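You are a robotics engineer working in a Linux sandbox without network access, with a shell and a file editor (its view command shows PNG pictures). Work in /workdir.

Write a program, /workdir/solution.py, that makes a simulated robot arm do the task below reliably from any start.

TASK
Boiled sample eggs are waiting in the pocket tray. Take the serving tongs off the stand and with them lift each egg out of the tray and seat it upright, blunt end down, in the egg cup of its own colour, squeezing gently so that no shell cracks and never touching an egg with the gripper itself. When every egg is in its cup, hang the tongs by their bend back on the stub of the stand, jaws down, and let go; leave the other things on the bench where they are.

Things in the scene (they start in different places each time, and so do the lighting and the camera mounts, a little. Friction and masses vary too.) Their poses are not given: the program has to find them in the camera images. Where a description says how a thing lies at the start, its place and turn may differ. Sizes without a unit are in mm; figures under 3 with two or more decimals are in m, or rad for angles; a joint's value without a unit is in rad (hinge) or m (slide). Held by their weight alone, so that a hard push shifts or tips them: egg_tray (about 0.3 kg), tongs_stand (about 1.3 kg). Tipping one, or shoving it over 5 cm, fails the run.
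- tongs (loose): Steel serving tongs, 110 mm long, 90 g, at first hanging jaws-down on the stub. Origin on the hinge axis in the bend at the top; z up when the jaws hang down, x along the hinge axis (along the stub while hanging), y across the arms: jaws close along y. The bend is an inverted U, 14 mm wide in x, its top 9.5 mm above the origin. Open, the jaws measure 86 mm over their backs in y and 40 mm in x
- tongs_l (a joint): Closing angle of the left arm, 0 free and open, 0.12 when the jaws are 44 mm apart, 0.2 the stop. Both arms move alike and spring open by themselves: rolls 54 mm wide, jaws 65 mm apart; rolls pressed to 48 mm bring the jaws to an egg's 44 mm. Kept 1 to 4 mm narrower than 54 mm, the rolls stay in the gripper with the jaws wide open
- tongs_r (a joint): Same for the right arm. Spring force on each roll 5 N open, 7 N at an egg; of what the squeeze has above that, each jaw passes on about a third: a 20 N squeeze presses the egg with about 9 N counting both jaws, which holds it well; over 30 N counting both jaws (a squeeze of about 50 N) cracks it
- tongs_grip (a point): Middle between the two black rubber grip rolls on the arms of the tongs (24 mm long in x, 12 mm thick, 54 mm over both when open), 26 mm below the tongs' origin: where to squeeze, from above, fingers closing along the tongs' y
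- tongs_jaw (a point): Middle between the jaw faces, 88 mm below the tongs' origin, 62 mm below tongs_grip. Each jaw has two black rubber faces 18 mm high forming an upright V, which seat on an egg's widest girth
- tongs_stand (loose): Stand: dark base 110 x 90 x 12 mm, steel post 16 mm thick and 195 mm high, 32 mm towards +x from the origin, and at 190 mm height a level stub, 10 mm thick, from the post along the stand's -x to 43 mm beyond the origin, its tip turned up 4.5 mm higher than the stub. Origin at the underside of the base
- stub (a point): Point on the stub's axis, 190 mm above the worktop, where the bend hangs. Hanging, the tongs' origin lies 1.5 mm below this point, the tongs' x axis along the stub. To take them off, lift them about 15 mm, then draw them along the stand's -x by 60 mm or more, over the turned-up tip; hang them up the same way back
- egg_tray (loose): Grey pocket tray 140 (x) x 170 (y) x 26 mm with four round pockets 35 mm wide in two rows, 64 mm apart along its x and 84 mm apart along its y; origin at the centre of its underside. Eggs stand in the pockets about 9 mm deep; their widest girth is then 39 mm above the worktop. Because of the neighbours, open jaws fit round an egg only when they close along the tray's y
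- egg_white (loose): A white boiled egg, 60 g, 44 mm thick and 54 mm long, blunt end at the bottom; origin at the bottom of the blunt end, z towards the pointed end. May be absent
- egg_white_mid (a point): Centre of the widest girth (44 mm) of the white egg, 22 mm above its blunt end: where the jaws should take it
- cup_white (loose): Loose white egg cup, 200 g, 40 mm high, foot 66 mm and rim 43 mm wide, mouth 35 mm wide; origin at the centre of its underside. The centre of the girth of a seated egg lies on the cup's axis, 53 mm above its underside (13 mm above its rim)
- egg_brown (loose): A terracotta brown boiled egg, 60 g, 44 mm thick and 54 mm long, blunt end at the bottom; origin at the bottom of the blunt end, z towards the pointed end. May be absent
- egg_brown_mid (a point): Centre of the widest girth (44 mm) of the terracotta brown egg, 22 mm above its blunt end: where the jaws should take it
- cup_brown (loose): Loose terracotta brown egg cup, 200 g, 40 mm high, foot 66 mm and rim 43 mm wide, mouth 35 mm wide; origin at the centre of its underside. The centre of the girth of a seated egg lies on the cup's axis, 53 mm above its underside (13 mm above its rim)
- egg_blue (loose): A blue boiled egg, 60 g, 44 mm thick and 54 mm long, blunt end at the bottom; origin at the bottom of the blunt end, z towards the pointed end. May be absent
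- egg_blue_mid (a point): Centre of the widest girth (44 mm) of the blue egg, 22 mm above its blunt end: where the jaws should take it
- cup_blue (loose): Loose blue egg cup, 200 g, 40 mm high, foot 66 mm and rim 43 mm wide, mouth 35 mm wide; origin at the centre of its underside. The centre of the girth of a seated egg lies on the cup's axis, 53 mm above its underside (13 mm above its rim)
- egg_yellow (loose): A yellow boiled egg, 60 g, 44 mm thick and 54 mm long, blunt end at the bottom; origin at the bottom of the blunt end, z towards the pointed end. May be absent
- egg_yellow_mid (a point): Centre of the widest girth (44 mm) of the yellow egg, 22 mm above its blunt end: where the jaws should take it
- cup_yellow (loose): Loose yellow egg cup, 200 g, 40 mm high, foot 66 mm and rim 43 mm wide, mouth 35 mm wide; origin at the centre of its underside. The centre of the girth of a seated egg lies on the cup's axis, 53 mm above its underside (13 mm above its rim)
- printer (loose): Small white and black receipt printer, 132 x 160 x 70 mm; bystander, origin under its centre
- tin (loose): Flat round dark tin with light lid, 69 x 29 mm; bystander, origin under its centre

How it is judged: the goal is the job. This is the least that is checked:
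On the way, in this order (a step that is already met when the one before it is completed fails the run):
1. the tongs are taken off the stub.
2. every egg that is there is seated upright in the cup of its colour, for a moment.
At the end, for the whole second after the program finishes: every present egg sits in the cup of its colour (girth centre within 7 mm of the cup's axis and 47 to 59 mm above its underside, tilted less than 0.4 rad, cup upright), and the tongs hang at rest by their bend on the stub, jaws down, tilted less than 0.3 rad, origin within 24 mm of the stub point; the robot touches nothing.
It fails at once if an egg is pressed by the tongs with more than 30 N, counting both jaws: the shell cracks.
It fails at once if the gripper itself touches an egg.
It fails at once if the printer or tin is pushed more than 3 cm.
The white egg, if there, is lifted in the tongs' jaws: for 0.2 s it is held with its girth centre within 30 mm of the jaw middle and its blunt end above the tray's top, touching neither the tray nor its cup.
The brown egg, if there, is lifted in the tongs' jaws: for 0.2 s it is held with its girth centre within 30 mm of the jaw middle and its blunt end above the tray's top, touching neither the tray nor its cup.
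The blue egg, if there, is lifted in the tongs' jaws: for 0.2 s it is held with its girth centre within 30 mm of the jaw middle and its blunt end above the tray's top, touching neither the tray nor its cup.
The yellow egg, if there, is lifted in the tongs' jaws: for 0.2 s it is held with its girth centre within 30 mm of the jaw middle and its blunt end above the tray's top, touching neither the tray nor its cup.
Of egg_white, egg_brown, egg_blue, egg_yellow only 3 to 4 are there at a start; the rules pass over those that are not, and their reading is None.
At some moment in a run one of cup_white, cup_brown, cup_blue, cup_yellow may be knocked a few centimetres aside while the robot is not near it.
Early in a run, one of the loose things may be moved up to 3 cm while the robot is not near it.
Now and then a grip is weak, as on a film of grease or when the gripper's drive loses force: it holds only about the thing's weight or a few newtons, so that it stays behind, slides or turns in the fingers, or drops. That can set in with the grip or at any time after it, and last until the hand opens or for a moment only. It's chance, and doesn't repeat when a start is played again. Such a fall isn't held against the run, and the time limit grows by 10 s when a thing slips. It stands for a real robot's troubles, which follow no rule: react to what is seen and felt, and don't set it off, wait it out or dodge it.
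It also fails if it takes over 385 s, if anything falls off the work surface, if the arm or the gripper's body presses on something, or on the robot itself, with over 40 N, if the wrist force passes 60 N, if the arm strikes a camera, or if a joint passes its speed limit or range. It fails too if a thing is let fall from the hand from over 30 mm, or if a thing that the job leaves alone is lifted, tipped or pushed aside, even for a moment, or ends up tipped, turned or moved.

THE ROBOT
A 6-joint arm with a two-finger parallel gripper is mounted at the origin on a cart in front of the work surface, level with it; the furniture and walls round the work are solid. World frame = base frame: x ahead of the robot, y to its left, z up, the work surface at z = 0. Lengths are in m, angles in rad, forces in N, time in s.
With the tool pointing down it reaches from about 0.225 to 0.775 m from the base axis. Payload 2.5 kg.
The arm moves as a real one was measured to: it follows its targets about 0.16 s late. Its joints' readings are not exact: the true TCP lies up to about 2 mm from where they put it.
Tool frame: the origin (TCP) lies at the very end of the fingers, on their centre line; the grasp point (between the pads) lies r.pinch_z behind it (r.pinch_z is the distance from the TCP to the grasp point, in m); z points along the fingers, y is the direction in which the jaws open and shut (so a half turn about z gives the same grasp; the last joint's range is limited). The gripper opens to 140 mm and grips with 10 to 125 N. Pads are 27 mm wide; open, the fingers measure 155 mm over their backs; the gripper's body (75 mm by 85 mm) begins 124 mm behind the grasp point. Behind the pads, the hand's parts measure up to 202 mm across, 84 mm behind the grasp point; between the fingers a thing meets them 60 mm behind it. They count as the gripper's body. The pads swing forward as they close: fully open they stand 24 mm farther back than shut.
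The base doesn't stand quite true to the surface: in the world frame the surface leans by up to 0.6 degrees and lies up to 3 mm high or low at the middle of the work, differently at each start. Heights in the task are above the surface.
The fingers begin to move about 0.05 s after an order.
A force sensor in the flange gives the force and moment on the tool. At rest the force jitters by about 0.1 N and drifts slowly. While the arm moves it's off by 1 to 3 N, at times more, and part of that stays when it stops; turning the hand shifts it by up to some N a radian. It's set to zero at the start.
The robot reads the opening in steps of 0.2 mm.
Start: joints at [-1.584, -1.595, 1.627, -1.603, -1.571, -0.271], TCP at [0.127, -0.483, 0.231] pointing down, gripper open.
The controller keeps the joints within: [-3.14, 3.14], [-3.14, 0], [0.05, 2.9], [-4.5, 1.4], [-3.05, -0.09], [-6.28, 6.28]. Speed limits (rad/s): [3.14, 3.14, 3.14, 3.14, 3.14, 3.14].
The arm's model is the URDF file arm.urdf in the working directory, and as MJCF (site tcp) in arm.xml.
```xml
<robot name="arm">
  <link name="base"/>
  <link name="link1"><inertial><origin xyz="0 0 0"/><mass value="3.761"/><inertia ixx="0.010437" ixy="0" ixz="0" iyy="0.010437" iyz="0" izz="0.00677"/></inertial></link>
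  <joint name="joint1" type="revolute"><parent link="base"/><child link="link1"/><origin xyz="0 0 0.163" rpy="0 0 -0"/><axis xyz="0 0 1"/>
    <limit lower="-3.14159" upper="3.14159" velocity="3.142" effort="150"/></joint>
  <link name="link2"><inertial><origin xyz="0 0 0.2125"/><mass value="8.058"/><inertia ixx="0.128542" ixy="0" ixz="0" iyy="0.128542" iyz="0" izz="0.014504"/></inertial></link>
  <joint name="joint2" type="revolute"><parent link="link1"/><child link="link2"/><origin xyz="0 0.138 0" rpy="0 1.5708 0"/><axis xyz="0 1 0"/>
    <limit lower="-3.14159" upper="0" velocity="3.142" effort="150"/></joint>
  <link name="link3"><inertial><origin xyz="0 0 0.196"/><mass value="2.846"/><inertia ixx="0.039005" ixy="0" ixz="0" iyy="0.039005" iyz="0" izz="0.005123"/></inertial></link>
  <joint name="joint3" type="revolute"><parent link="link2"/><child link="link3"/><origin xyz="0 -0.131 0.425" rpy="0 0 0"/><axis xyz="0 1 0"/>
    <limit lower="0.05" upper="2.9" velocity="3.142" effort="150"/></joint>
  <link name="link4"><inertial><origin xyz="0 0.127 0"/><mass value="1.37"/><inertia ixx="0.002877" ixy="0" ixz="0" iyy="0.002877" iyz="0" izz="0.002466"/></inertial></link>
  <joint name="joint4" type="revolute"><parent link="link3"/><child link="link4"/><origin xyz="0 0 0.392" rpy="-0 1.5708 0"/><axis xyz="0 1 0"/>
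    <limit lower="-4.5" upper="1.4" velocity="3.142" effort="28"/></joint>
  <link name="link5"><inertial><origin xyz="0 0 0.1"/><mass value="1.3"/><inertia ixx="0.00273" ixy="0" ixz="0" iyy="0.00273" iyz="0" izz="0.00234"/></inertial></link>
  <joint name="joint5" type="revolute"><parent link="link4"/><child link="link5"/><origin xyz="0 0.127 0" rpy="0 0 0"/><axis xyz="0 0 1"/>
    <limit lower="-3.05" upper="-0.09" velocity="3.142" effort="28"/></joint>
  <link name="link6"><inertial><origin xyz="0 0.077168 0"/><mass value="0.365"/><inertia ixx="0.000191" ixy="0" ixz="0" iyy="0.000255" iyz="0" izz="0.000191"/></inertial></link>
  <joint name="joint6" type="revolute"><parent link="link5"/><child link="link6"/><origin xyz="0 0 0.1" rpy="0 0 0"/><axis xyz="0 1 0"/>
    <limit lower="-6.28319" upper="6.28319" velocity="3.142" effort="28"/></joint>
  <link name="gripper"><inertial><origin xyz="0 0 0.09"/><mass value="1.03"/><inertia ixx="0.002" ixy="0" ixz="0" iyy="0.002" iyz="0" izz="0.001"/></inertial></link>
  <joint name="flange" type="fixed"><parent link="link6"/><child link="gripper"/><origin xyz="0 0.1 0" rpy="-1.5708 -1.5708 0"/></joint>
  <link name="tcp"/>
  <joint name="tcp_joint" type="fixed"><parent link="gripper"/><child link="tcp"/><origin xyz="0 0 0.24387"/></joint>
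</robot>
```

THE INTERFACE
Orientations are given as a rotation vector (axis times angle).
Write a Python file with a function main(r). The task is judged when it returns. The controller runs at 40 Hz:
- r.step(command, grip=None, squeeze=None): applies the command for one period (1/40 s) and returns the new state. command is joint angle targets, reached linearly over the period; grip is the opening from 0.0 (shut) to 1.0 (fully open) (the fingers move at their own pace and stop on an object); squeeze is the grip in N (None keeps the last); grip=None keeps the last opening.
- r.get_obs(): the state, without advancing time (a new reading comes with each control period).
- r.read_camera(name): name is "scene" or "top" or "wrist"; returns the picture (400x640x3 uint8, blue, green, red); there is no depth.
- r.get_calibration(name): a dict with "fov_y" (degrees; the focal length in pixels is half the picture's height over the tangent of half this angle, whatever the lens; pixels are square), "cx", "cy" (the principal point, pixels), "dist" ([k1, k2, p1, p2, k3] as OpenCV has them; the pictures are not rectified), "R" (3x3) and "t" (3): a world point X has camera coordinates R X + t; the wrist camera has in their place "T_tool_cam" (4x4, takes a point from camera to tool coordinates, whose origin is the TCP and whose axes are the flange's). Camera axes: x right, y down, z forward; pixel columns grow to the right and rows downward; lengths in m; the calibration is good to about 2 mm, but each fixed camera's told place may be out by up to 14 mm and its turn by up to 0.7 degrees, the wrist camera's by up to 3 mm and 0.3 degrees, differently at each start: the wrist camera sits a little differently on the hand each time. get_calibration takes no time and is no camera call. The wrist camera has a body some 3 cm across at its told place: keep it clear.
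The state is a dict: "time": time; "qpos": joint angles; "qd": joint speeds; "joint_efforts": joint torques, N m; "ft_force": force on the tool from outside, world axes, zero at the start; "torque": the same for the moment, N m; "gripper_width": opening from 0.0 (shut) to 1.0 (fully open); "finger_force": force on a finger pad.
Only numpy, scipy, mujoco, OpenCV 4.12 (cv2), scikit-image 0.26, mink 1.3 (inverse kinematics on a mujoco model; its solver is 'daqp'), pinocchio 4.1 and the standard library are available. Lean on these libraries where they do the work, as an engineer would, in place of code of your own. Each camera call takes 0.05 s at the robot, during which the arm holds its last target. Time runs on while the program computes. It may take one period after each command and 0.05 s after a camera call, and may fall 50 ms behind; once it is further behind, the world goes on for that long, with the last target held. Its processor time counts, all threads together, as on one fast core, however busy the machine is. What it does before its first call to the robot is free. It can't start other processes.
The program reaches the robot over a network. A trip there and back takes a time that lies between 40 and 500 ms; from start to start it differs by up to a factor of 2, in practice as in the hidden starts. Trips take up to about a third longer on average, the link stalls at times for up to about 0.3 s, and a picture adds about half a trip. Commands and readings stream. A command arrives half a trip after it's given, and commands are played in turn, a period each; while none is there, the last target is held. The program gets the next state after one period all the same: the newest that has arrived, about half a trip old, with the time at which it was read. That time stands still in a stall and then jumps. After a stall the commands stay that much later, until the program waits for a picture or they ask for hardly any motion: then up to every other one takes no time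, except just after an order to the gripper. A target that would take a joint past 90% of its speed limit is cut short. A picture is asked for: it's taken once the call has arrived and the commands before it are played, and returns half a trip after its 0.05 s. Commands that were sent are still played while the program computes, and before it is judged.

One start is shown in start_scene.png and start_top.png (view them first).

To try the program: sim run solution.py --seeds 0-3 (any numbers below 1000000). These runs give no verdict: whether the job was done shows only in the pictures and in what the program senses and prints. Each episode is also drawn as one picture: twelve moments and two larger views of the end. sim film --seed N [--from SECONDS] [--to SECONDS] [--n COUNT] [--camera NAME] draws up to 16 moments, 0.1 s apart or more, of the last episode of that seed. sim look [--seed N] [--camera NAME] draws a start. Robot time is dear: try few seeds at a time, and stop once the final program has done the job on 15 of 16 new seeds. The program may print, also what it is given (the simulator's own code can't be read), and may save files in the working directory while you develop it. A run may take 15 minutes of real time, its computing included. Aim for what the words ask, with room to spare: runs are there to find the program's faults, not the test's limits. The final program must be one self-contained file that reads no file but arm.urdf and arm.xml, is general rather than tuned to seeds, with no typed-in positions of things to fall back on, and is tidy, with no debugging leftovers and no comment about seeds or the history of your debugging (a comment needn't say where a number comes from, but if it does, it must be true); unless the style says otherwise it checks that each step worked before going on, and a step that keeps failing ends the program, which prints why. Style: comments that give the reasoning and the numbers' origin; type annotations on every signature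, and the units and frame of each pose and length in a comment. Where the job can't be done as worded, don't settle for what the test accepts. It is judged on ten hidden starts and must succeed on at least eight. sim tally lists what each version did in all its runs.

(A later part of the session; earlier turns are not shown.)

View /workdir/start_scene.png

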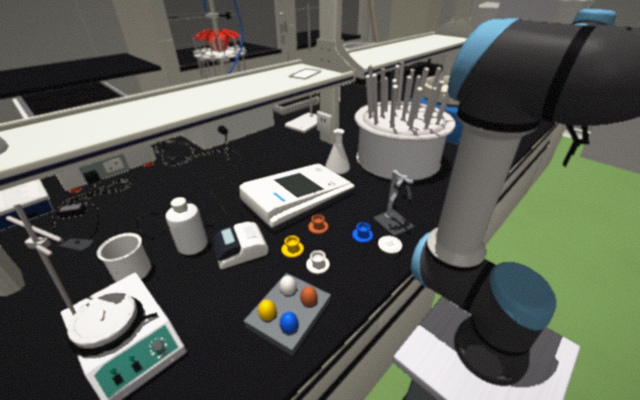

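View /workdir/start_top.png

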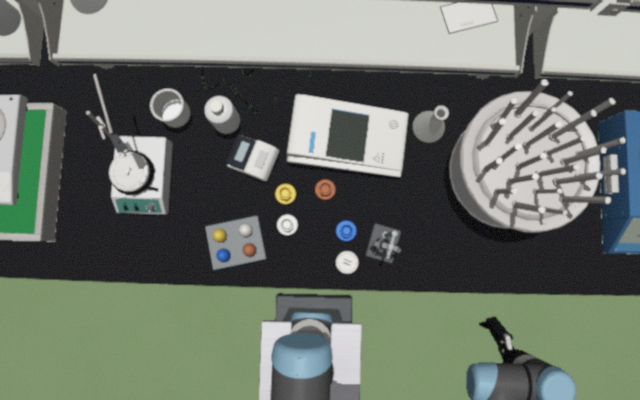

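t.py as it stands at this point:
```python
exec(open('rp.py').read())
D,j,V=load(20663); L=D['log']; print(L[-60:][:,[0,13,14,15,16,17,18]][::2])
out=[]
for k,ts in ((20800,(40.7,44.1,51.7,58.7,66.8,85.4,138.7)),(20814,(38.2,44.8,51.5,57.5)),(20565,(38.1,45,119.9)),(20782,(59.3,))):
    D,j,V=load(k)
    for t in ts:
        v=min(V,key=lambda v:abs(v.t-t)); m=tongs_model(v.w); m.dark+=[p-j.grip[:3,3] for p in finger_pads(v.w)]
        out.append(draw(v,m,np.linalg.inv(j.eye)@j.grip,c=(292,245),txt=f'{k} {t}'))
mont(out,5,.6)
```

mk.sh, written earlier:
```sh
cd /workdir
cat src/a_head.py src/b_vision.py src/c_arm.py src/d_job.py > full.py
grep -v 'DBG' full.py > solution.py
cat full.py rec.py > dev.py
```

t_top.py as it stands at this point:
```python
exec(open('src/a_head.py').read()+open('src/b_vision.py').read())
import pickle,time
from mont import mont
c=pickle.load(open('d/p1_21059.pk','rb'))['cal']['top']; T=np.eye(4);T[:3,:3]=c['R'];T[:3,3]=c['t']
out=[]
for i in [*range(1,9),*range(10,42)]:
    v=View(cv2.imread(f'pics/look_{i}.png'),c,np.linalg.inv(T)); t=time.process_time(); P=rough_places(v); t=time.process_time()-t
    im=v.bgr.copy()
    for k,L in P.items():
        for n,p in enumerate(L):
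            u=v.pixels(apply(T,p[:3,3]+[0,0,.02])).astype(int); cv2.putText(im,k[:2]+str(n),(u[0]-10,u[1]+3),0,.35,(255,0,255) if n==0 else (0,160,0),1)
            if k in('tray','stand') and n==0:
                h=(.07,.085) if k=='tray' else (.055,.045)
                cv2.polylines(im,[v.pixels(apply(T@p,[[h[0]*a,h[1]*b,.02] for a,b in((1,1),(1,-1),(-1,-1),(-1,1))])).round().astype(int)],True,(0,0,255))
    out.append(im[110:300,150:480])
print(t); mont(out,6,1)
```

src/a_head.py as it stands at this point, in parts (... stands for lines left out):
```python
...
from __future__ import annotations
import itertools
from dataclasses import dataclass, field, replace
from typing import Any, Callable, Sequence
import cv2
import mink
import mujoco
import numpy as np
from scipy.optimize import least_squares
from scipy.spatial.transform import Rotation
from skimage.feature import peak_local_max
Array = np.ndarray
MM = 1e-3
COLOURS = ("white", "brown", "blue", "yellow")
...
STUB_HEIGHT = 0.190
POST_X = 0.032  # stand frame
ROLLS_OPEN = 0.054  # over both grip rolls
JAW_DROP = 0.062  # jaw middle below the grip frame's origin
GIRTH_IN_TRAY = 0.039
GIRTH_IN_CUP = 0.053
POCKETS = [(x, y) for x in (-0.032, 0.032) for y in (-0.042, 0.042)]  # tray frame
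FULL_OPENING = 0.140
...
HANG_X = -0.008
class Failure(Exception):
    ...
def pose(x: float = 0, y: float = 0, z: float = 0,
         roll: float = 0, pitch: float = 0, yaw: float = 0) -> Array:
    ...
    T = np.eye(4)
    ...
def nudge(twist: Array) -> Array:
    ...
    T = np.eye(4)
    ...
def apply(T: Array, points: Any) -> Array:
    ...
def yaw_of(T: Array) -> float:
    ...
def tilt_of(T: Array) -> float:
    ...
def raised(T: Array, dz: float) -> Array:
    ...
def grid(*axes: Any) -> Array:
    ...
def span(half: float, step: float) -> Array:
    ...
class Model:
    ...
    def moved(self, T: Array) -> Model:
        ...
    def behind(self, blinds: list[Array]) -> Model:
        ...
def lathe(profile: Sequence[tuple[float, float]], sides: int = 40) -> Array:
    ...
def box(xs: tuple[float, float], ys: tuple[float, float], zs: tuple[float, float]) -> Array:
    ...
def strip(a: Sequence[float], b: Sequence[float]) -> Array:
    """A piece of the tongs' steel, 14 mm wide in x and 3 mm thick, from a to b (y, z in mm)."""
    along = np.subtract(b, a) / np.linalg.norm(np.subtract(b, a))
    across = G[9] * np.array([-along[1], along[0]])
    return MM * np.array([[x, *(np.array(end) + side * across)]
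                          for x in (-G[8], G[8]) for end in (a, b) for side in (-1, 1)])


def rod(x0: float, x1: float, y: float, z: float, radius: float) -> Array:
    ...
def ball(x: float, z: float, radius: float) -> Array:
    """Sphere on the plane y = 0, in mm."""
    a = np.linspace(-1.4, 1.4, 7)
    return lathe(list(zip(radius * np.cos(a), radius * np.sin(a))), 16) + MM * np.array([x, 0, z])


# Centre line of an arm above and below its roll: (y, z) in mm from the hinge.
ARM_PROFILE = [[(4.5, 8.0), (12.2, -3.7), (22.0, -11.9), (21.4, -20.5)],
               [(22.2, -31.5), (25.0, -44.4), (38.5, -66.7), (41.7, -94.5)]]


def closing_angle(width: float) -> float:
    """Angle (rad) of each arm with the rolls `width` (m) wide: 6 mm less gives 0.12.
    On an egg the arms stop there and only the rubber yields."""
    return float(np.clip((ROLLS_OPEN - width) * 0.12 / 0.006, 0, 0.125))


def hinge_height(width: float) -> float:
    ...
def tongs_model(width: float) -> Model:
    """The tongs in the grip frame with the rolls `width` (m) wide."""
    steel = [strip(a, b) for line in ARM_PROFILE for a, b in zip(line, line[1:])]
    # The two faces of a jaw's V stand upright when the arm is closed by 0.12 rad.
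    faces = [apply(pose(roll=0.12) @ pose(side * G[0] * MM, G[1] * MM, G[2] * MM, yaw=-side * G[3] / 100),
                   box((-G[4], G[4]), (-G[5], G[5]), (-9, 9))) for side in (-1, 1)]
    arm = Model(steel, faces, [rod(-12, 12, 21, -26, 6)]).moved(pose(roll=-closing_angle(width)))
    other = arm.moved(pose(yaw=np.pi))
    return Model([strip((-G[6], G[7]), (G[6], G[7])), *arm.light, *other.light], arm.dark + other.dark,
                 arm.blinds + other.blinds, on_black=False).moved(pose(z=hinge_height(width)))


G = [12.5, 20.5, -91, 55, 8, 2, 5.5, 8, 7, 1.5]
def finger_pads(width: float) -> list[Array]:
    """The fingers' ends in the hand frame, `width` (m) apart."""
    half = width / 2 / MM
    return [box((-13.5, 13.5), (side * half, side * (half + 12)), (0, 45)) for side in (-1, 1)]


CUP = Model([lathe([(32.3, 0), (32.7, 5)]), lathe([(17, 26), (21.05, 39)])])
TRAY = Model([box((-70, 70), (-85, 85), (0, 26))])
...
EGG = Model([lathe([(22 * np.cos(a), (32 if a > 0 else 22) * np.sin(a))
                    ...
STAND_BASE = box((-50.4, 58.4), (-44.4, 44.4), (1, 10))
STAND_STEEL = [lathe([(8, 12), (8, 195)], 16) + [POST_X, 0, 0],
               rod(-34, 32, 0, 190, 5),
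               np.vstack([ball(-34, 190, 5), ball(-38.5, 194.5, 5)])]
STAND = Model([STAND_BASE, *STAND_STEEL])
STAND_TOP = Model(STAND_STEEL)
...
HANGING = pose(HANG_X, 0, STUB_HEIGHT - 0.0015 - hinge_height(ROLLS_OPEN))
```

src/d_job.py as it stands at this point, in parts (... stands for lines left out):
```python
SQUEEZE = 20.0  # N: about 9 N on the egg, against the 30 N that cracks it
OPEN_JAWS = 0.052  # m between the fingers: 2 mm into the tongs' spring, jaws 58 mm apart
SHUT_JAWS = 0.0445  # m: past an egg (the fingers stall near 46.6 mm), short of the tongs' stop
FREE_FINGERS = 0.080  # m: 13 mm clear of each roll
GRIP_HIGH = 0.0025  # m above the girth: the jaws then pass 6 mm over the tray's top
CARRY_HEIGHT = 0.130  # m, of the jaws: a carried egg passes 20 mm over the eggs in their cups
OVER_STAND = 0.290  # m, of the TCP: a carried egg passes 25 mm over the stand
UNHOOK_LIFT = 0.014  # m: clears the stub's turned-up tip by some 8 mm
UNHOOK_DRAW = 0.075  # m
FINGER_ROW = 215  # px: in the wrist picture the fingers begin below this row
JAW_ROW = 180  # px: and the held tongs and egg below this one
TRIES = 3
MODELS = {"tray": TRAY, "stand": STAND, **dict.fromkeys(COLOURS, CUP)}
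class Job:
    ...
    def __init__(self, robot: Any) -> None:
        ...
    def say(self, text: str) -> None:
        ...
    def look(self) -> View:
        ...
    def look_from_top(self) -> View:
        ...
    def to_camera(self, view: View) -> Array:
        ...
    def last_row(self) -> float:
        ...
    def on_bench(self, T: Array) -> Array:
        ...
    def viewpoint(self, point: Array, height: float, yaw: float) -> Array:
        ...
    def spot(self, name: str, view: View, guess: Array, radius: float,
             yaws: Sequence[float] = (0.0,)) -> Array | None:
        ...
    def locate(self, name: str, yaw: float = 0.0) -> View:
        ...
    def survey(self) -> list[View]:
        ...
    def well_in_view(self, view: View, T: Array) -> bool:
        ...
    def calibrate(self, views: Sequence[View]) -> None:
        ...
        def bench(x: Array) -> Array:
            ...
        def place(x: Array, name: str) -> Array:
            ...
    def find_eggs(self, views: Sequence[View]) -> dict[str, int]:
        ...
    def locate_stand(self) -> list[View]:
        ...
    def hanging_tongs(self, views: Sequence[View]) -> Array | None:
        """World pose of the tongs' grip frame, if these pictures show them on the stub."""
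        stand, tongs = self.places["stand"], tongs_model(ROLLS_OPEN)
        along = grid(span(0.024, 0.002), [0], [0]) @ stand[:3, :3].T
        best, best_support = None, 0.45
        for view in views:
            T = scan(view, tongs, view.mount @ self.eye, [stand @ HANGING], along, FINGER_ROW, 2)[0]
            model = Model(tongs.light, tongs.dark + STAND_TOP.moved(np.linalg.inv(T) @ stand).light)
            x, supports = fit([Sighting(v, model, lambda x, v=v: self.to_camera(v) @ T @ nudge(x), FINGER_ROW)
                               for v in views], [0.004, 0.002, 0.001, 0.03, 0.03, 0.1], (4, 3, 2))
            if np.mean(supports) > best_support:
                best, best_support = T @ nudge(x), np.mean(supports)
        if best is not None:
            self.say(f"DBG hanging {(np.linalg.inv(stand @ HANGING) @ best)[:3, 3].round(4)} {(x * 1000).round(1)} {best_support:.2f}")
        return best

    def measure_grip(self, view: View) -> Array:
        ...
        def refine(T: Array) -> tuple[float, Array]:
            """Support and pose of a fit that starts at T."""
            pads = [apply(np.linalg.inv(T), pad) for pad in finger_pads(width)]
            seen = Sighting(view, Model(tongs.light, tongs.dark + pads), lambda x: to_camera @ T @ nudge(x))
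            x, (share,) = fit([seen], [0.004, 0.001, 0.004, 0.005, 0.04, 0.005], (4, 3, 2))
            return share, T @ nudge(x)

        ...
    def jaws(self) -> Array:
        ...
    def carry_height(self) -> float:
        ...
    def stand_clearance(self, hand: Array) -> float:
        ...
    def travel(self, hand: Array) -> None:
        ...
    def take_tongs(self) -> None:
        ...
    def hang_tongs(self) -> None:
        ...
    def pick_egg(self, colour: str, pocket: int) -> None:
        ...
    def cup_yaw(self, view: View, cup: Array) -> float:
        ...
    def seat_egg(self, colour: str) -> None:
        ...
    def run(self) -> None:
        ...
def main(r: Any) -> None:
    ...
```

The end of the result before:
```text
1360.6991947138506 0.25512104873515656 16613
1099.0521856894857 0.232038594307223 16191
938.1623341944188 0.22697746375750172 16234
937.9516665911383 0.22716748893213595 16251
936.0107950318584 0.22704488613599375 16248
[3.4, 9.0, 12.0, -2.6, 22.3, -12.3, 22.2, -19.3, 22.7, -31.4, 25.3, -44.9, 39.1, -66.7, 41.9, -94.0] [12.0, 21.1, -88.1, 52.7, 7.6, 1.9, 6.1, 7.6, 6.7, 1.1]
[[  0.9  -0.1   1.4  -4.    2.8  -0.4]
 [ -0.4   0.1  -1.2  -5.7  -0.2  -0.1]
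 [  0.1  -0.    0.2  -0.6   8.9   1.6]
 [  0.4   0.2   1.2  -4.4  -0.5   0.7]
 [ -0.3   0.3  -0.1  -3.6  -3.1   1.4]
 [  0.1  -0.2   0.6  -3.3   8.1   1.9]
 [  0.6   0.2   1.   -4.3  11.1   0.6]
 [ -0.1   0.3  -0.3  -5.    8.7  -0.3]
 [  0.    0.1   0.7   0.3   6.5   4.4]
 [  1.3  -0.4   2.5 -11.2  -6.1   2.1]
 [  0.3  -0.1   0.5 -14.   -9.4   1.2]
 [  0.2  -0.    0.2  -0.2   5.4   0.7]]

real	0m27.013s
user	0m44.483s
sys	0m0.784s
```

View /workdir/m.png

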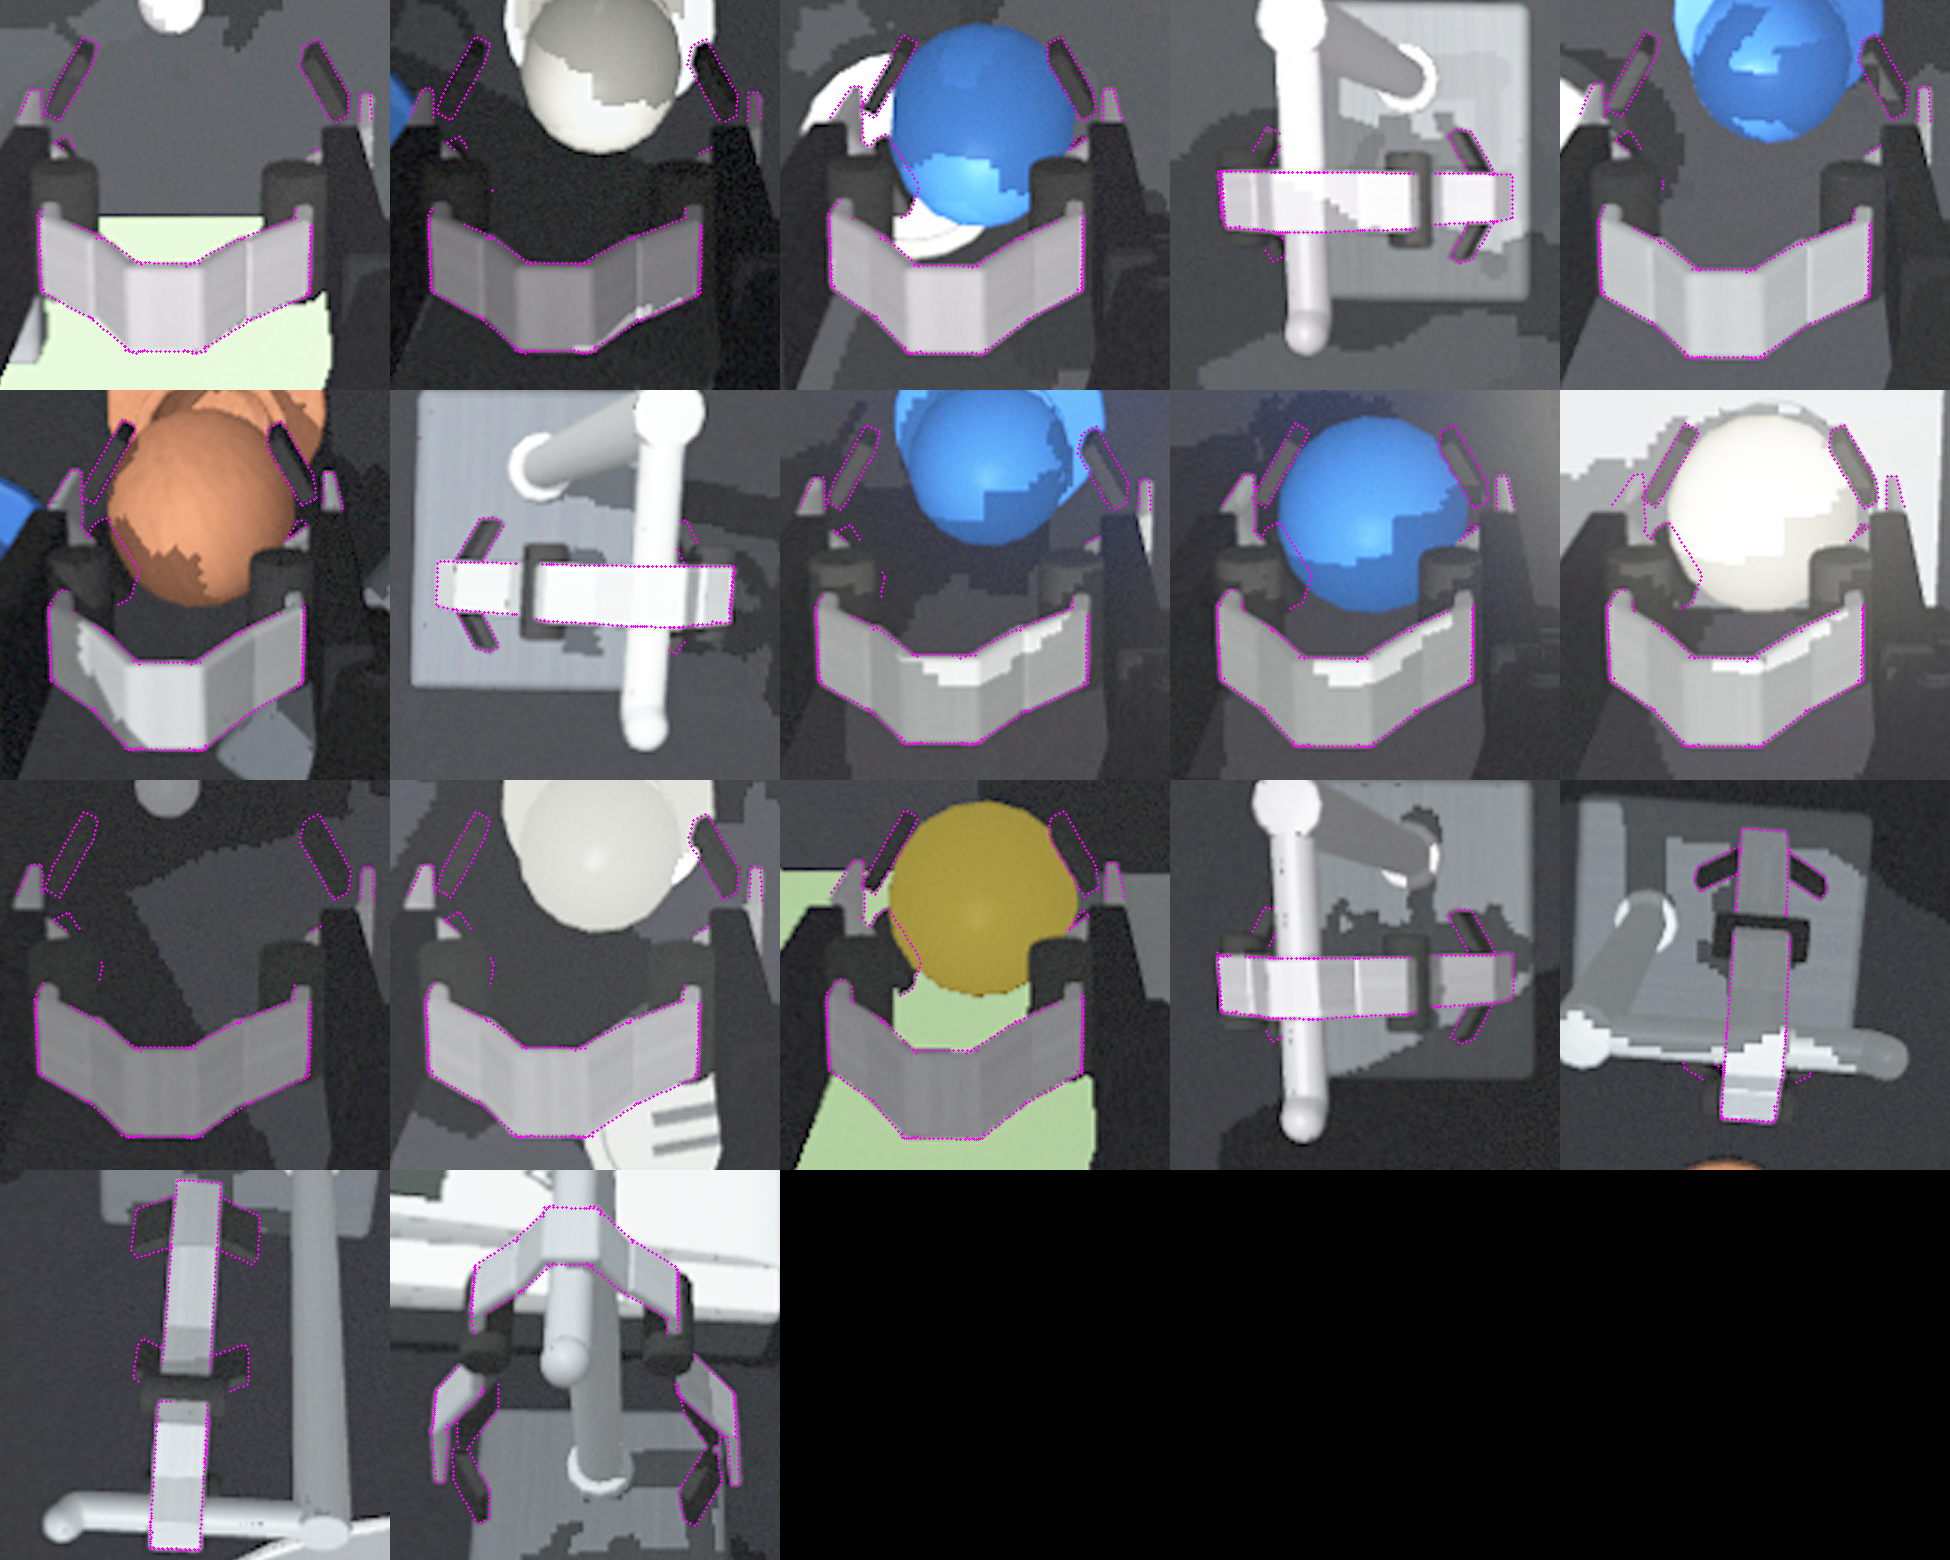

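```bash
cd /workdir; python - <<'E'
s=open('src/a_head.py').read()
a=s.index("ARM_PROFILE = "); b=s.index("def closing_angle")
s=s[:a]+'''ARM_PROFILE = [[(3.4, 9.0), (12.0, -2.6), (22.3, -12.3), (22.2, -19.3)],
               [(22.7, -31.4), (25.3, -44.9), (39.1, -66.7), (41.9, -94.0)]]


'''+s[b:]
s=s.replace("G = [12.5, 20.5, -91, 55, 8, 2, 5.5, 8, 7, 1.5]\n","")
s=s.replace("pose(side * G[0] * MM, G[1] * MM, G[2] * MM, yaw=-side * G[3] / 100)","pose(side * 0.012, 0.0211, -0.088, yaw=-side * np.pi / 6)").replace("box((-G[4], G[4]), (-G[5], G[5]), (-9, 9))","box((-7.6, 7.6), (-1.9, 1.9), (-9, 9))")
s=s.replace("strip((-G[6], G[7]), (G[6], G[7]))","strip((-6.1, 7.6), (6.1, 7.6))").replace("G[9] *","1.1 *").replace("(-G[8], G[8])","(-6.7, 6.7)")
s=s.replace("A piece of the tongs' steel, 14 mm wide in x and 3 mm thick, from a to b (y, z in mm).","A piece of the tongs' steel from a to b (y, z in mm). It shows 13.4 mm wide and 2.2 mm thick.")
open('src/a_head.py','w').write(s)
s=open('src/d_job.py').read()
s=s.replace("Model(tongs.light, tongs.dark + pads)","tongs.behind(pads)")
s=s.replace("Model(tongs.light, tongs.dark + STAND_TOP.moved(np.linalg.inv(T) @ stand).light)","tongs.behind(STAND_TOP.moved(np.linalg.inv(T) @ stand).light)")
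open('src/d_job.py','w').write(s)
E
sh mk.sh; cat > t.py <<'E'
exec(open('rp.py').read())
for k in (20800,20814,20565,20782):
    D,j,V=load(k)
    for v in V:
        if v.w<.06: j.arm.state.update(gripper_width=v.w/.14,time=v.t); j.measure_grip(v)
E
python t.py
```

```text
  40.7 s  DBG grip w=52.2 [ 1.1 -0.2 22.5] pitch 0.002 0.92 n=1
  44.1 s  DBG grip w=52.2 [ 1.2 -0.2 22.9] pitch 0.006 0.84 n=1
  51.7 s  DBG grip w=52.2 [ 1.  -0.2 22.4] pitch 0.008 0.77 n=1
  58.7 s  DBG grip w=46.3 [-0.5  0.1 19.5] pitch -0.001 0.89 n=1
  64.5 s  DBG grip w=46.3 [-0.5  0.1 19.6] pitch 0.000 0.92 n=1
  66.8 s  DBG grip w=46.3 [-0.5  0.1 19.5] pitch 0.000 0.89 n=1
  69.6 s  DBG grip w=46.3 [-0.4  0.1 19.7] pitch 0.001 0.91 n=1
  79.9 s  DBG grip w=52.0 [ 1.1 -0.1 22.6] pitch 0.001 0.86 n=1
  85.4 s  DBG grip w=52.0 [ 0.9 -0.1 22.4] pitch 0.009 0.72 n=1
  92.5 s  DBG grip w=46.5 [-0.2  0.1 19.8] pitch -0.001 0.91 n=1
  96.4 s  DBG grip w=46.5 [-0.2  0.1 20.1] pitch 0.001 0.91 n=1
  99.0 s  DBG grip w=46.5 [-0.2  0.1 20.2] pitch 0.001 0.88 n=1
 106.1 s  DBG grip w=52.0 [ 1.  -0.2 22.5] pitch 0.005 0.85 n=1
 110.5 s  DBG grip w=52.0 [ 1.  -0.2 22.5] pitch 0.008 0.73 n=1
 117.8 s  DBG grip w=46.5 [-0.2  0.1 20. ] pitch -0.002 0.74 n=1
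 122.8 s  DBG grip w=46.5 [-0.1  0.1 20.2] pitch -0.001 0.92 n=1
 125.5 s  DBG grip w=46.5 [-0.1  0.1 20.2] pitch 0.000 0.90 n=1
 132.6 s  DBG grip w=52.0 [ 1.  -0.1 22.4] pitch 0.003 0.85 n=1
 136.6 s  DBG grip w=52.0 [ 1.2 -0.2 23. ] pitch 0.005 0.87 n=1
 138.7 s  DBG grip w=52.0 [ 1.2 -0.2 22.9] pitch 0.005 0.89 n=1
  35.0 s  DBG grip w=52.2 [ 0.6  0.2 22.4] pitch -0.001 0.85 n=1
  38.2 s  DBG grip w=52.2 [ 0.7  0.2 22.6] pitch -0.000 0.81 n=1
  44.8 s  DBG grip w=52.2 [ 0.6  0.2 22.3] pitch -0.000 0.88 n=1
  51.5 s  DBG grip w=46.5 [ 0.   0.3 21.2] pitch -0.001 0.87 n=1
  55.4 s  DBG grip w=46.5 [-0.1  0.3 21.1] pitch -0.002 0.85 n=1
  57.5 s  DBG grip w=46.5 [-0.1  0.3 21. ] pitch -0.001 0.87 n=1
  60.6 s  DBG grip w=46.5 [-0.3  0.4 20.7] pitch -0.004 0.85 n=1
  66.9 s  DBG grip w=52.0 [ 0.2  0.3 21.6] pitch -0.001 0.82 n=1
  71.3 s  DBG grip w=52.0 [ 0.6  0.2 22.5] pitch 0.000 0.87 n=1
  77.9 s  DBG grip w=46.5 [ 0.1  0.3 21.2] pitch 0.001 0.79 n=1
  82.4 s  DBG grip w=46.5 [-0.1  0.3 21. ] pitch -0.002 0.89 n=1
  84.7 s  DBG grip w=46.5 [-0.1  0.3 21.2] pitch -0.003 0.84 n=1
  91.0 s  DBG grip w=52.0 [ 0.6  0.1 22.5] pitch 0.001 0.84 n=1
  95.4 s  DBG grip w=52.0 [ 0.6  0.2 22.4] pitch 0.000 0.87 n=1
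 101.7 s  DBG grip w=46.5 [-0.   0.3 21.4] pitch -0.001 0.88 n=1
 104.7 s  DBG grip w=46.5 [-0.2  0.3 20.9] pitch -0.002 0.82 n=1
 106.7 s  DBG grip w=46.5 [ 0.   0.3 21.2] pitch -0.000 0.83 n=1
 109.4 s  DBG grip w=46.5 [-0.1  0.3 21.1] pitch -0.003 0.87 n=1
 115.5 s  DBG grip w=52.0 [ 0.8  0.1 22.8] pitch 0.001 0.87 n=1
 118.5 s  DBG grip w=52.0 [ 0.6  0.2 22.3] pitch -0.000 0.87 n=1
 125.1 s  DBG grip w=47.1 [ 0.9  0.2 22.8] pitch -0.004 0.86 n=1
 128.8 s  DBG grip w=46.5 [-0.2  0.3 21. ] pitch -0.002 0.85 n=1
 131.2 s  DBG grip w=46.5 [-0.2  0.3 20.9] pitch -0.002 0.87 n=1
 137.5 s  DBG grip w=52.0 [ 0.7  0.1 22.7] pitch 0.002 0.86 n=1
 141.1 s  DBG grip w=52.0 [ 0.7  0.1 22.8] pitch -0.001 0.76 n=1
 143.0 s  DBG grip w=52.0 [ 0.7  0.2 22.6] pitch -0.001 0.81 n=1
  35.0 s  DBG grip w=52.2 [ 1.1  0.  22.9] pitch 0.013 0.79 n=1
  38.1 s  DBG grip w=52.2 [ 1.1  0.1 22.8] pitch 0.015 0.74 n=1
  45.0 s  DBG grip w=52.2 [ 0.8  0.1 22.3] pitch 0.011 0.75 n=1
  51.4 s  DBG grip w=46.7 [ 0.2  0.3 21.1] pitch 0.009 0.88 n=1
  54.7 s  DBG grip w=46.7 [ 0.   0.3 20.9] pitch 0.011 0.80 n=1
  56.7 s  DBG grip w=46.7 [-0.1  0.3 20.6] pitch 0.010 0.79 n=1
  59.6 s  DBG grip w=46.7 [ 0.1  0.3 21. ] pitch 0.010 0.86 n=1
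  66.4 s  DBG grip w=52.0 [ 0.8  0.1 22.2] pitch 0.013 0.80 n=1
  69.1 s  DBG grip w=52.0 [ 0.8  0.1 22.2] pitch 0.012 0.74 n=1
  76.0 s  DBG grip w=46.7 [ 0.   0.3 20.8] pitch 0.006 0.73 n=1
  80.8 s  DBG grip w=46.7 [ 0.   0.3 20.8] pitch 0.011 0.79 n=1
  83.5 s  DBG grip w=46.7 [ 0.1  0.3 20.9] pitch 0.010 0.84 n=1
  90.7 s  DBG grip w=52.0 [ 0.5  0.2 21.6] pitch 0.012 0.80 n=1
  94.9 s  DBG grip w=52.0 [ 0.8  0.2 22.2] pitch 0.013 0.74 n=1
 101.3 s  DBG grip w=46.7 [ 0.3  0.3 21.1] pitch 0.009 0.87 n=1
 104.4 s  DBG grip w=46.7 [ 0.1  0.3 21.1] pitch 0.013 0.78 n=1
 106.8 s  DBG grip w=46.7 [ 0.1  0.3 20.8] pitch 0.009 0.84 n=1
 113.9 s  DBG grip w=52.0 [ 0.8  0.1 22.3] pitch 0.013 0.79 n=1
 117.9 s  DBG grip w=52.0 [ 0.9  0.2 22.6] pitch 0.016 0.70 n=1
 119.9 s  DBG grip w=52.0 [ 1.   0.1 22.6] pitch 0.015 0.76 n=1
  40.9 s  DBG grip w=52.2 [ 1.5 -0.4 23.6] pitch -0.005 0.78 n=1
  44.3 s  DBG grip w=52.2 [ 1.4 -0.4 23.5] pitch -0.008 0.80 n=1
  51.9 s  DBG grip w=52.2 [ 1.3 -0.3 23.2] pitch -0.006 0.82 n=1
  59.3 s  DBG grip w=46.5 [ 0.5 -0.2 21.6] pitch -0.008 0.86 n=1
  63.9 s  DBG grip w=46.5 [ 0.4 -0.2 21.7] pitch -0.007 0.81 n=1
  66.4 s  DBG grip w=46.5 [ 0.5 -0.2 21.8] pitch -0.008 0.85 n=1
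  73.8 s  DBG grip w=52.0 [ 1.6 -0.4 23.8] pitch -0.008 0.81 n=1
  78.5 s  DBG grip w=52.0 [ 1.3 -0.3 23.2] pitch -0.006 0.81 n=1
  85.5 s  DBG grip w=46.5 [ 0.5 -0.2 21.7] pitch -0.009 0.88 n=1
  89.1 s  DBG grip w=46.5 [ 0.4 -0.1 21.5] pitch -0.008 0.77 n=1
  91.5 s  DBG grip w=46.5 [ 0.4 -0.2 21.7] pitch -0.007 0.85 n=1
  94.6 s  DBG grip w=46.5 [ 0.5 -0.2 21.8] pitch -0.008 0.83 n=1
 101.8 s  DBG grip w=52.0 [ 1.3 -0.4 23.4] pitch -0.005 0.79 n=1
 104.7 s  DBG grip w=52.0 [ 1.3 -0.3 23.2] pitch -0.006 0.80 n=1
 112.0 s  DBG grip w=46.7 [ 0.6 -0.2 21.8] pitch -0.009 0.83 n=1
 116.5 s  DBG grip w=46.5 [ 0.3 -0.2 21.4] pitch -0.007 0.63 n=1
 119.2 s  DBG grip w=46.5 [ 0.5 -0.2 21.8] pitch -0.009 0.82 n=1
 126.8 s  DBG grip w=52.0 [ 1.5 -0.4 23.7] pitch -0.006 0.80 n=1
 130.3 s  DBG grip w=52.0 [ 1.5 -0.4 23.7] pitch -0.006 0.78 n=1
 132.8 s  DBG grip w=52.0 [ 1.5 -0.4 23.6] pitch -0.006 0.78 n=1
```

```bash
cd /workdir; python - <<'E'
s=open('src/a_head.py').read()
s=s.replace('''    """Angle (rad) of each arm with the rolls `width` (m) wide: 6 mm less gives 0.12.
    On an egg the arms stop there and only the rubber yields."""
    return float(np.clip((ROLLS_OPEN - width) * 0.12 / 0.006, 0, 0.125))''','''    """Angle (rad) of each arm with the fingers `width` (m) apart. The rubber takes up
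    the first 0.5 mm, the next 6 mm give 0.12, and about there an egg stops the arms."""
    return float(np.clip((ROLLS_OPEN - 0.0005 - width) * 0.12 / 0.006, 0, 0.125))''')
open('src/a_head.py','w').write(s)
E
sh mk.sh; cat > t.py <<'E'
exec(open('rp.py').read())
out=[]
for k,tt in ((20800,dict(brown=80,blue=106,white=133)),(20814,dict(brown=67,blue=91,yellow=116,white=138)),(20565,dict(blue=67,yellow=91,white=114)),(20782,dict(blue=74,yellow=102,white=127))):
    D,j,V=load(k)
    for c,t0 in tt.items():
      n=0
      for v in V:
        C=j.places[c]; Tc=j.to_camera(v)@C; u=v.pixels(apply(Tc,(0,0,.06))); cam=np.linalg.inv(Tc)[:3,3]; ob=np.arctan2(np.hypot(*cam[:2]),cam[2]-.05)
        if v.t>t0+1 and 50<u[0]<590 and 40<u[1]<170 and ob>.3 and n<2:
            n+=1
            egg=lambda x:Tc@pose(x[0],x[1],.053+x[2])@nudge(np.r_[0,0,0,x[3:5],0])
            S=[Sighting(v,CUP.behind([apply(pose(z=.053),EGG.light[0])]),lambda x:Tc@pose(x[0],x[1])),Sighting(v,Model(EGG.light+[p-[0,0,.053] for p in CUP.light]),egg)]
            S[1].model=Model(EGG.light,[],[p+[0,0,-.053] for p in CUP.light[:1]]); S[1].model=Model(EGG.light,on_black=False)
            x,s=fit(S,[.003,.003,.0005,.3,.3]); print(k,c,round(ob,2),(x[:3]*1000).round(1),x[3:].round(2),np.round(s,2))
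            out.append(draw(v,S[1].model,egg(x),4,45,txt=f'{x[3:].round(2)}'))
mont(out[:20],5,.7)
E
python t.py
```

View /workdir/m.png

```text
20800 brown 0.32 [-5.3 -0.6 -0.2] [-0.04  0.14] [1.   0.97]
20814 brown 0.35 [-0.1 -0.1 -0. ] [-0.08  0.03] [1.   0.97]
20814 brown 0.38 [-0.   0.  -0.2] [-0.    0.05] [1.   0.93]
20814 blue 0.5 [-0.9 -0.7 -0.3] [0.01 0.  ] [1.   0.98]
20814 blue 0.45 [-0.6 -0.9 -0.2] [-0.    0.02] [1.   0.97]
20814 yellow 0.55 [-1.2 -0.3  0. ] [ 0.02 -0.03] [1.   0.98]
20814 yellow 0.57 [-0.8  0.3 -0.2] [-0.06 -0.03] [1.   0.96]
20565 blue 0.47 [-0.3 -0.4 -0.3] [-0.01  0.01] [1.   0.95]
20565 blue 0.47 [-0.3 -0.2 -0.3] [0.01 0.  ] [1.   0.87]
20565 yellow 0.4 [ 0.3 -0.2 -0.3] [0.04 0.07] [1.   0.87]
20565 yellow 0.44 [ 0.3 -0.1 -0.3] [0.03 0.07] [1.  0.9]
20782 yellow 0.38 [-0.1 -0.1 -0.2] [-0.01 -0.06] [1.   0.63]
20782 white 0.36 [-0.1  0.  -0.1] [0.04 0.02] [1.   0.62]
20782 white 0.39 [-0.   0.1 -0.1] [0.03 0.02] [1.   0.66]
```

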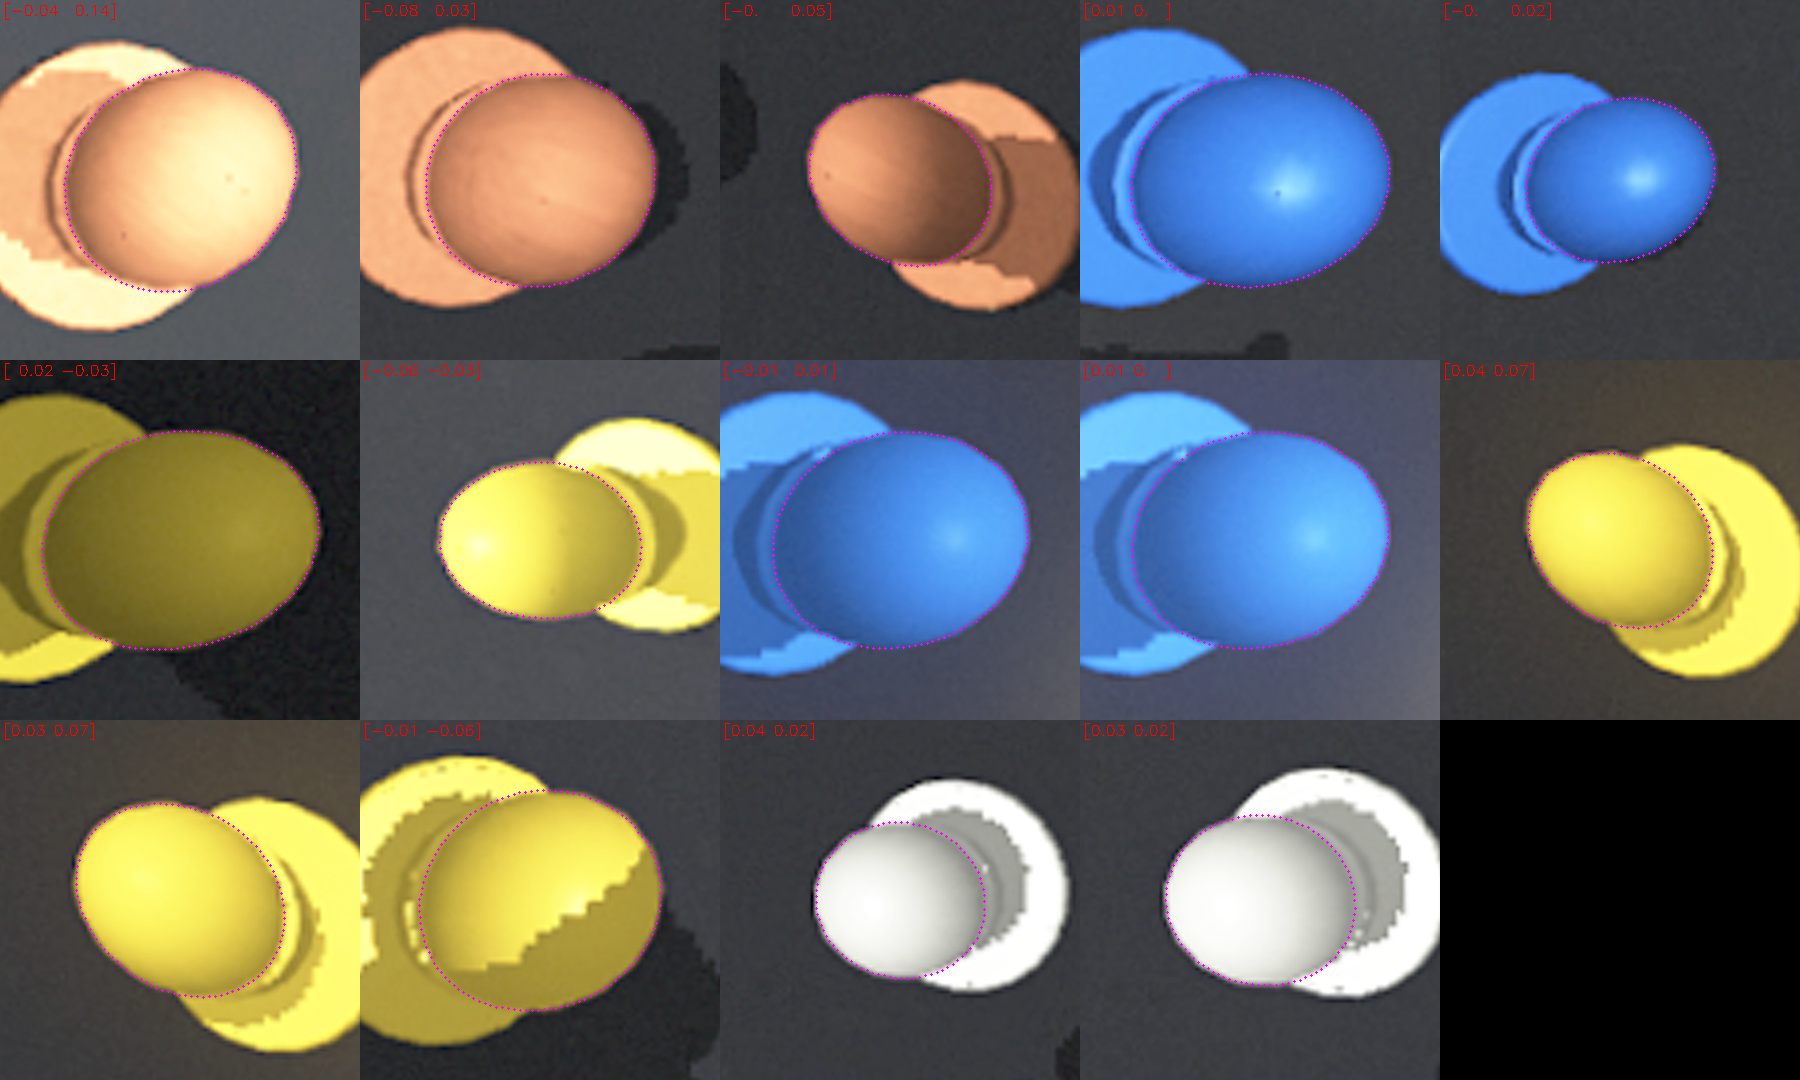

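```bash
cd /workdir; cat > plot.py <<'E'
import cv2,numpy as np
def plot(t,series,W=1900,H=220,out='m.png'):
    rows=[]
    for name,Y in series:
        im=np.full((H,W,3),255,np.uint8); Y=np.atleast_2d(Y.T).T; lo,hi=Y.min(),Y.max()+1e-9
        X=((t-t[0])/(t[-1]-t[0])*(W-1))
        st=max(1,int((t[-1]-t[0])/25))
        for s in range(int(t[0])+1,int(t[-1])+1,st): x=int((s-t[0])/(t[-1]-t[0])*(W-1)); cv2.line(im,(x,0),(x,H),(225,)*3); cv2.putText(im,str(s),(x,H-3),0,.35,(0,0,0))
        for k in range(Y.shape[1]): cv2.polylines(im,[np.c_[X,(H-15)-(Y[:,k]-lo)/(hi-lo)*(H-30)].astype(np.int32)],False,[(0,0,255),(0,150,0),(255,0,0)][k])
        cv2.putText(im,f'{name} {lo:.2f}..{hi:.2f}',(3,12),0,.5,(0,0,0)); rows.append(im)
    cv2.imwrite(out,np.vstack(rows))
E
cat > t.py <<'E'
exec(open('rp.py').read())
from plot import plot
D,j,V=load(20800); L=D['log']; L=L[(L[:,0]>50)&(L[:,0]<108)]
z=np.array([j.arm.forward(l[1:7])[2,3] for l in L])
plot(L[:,0],[('z',np.minimum(z,.13)*1000),('fx',L[:,13]),('fy',L[:,14]),('fz',L[:,15]),('w',L[:,16]),('ff',L[:,17])])
E
python t.py
```

View /workdir/m.png

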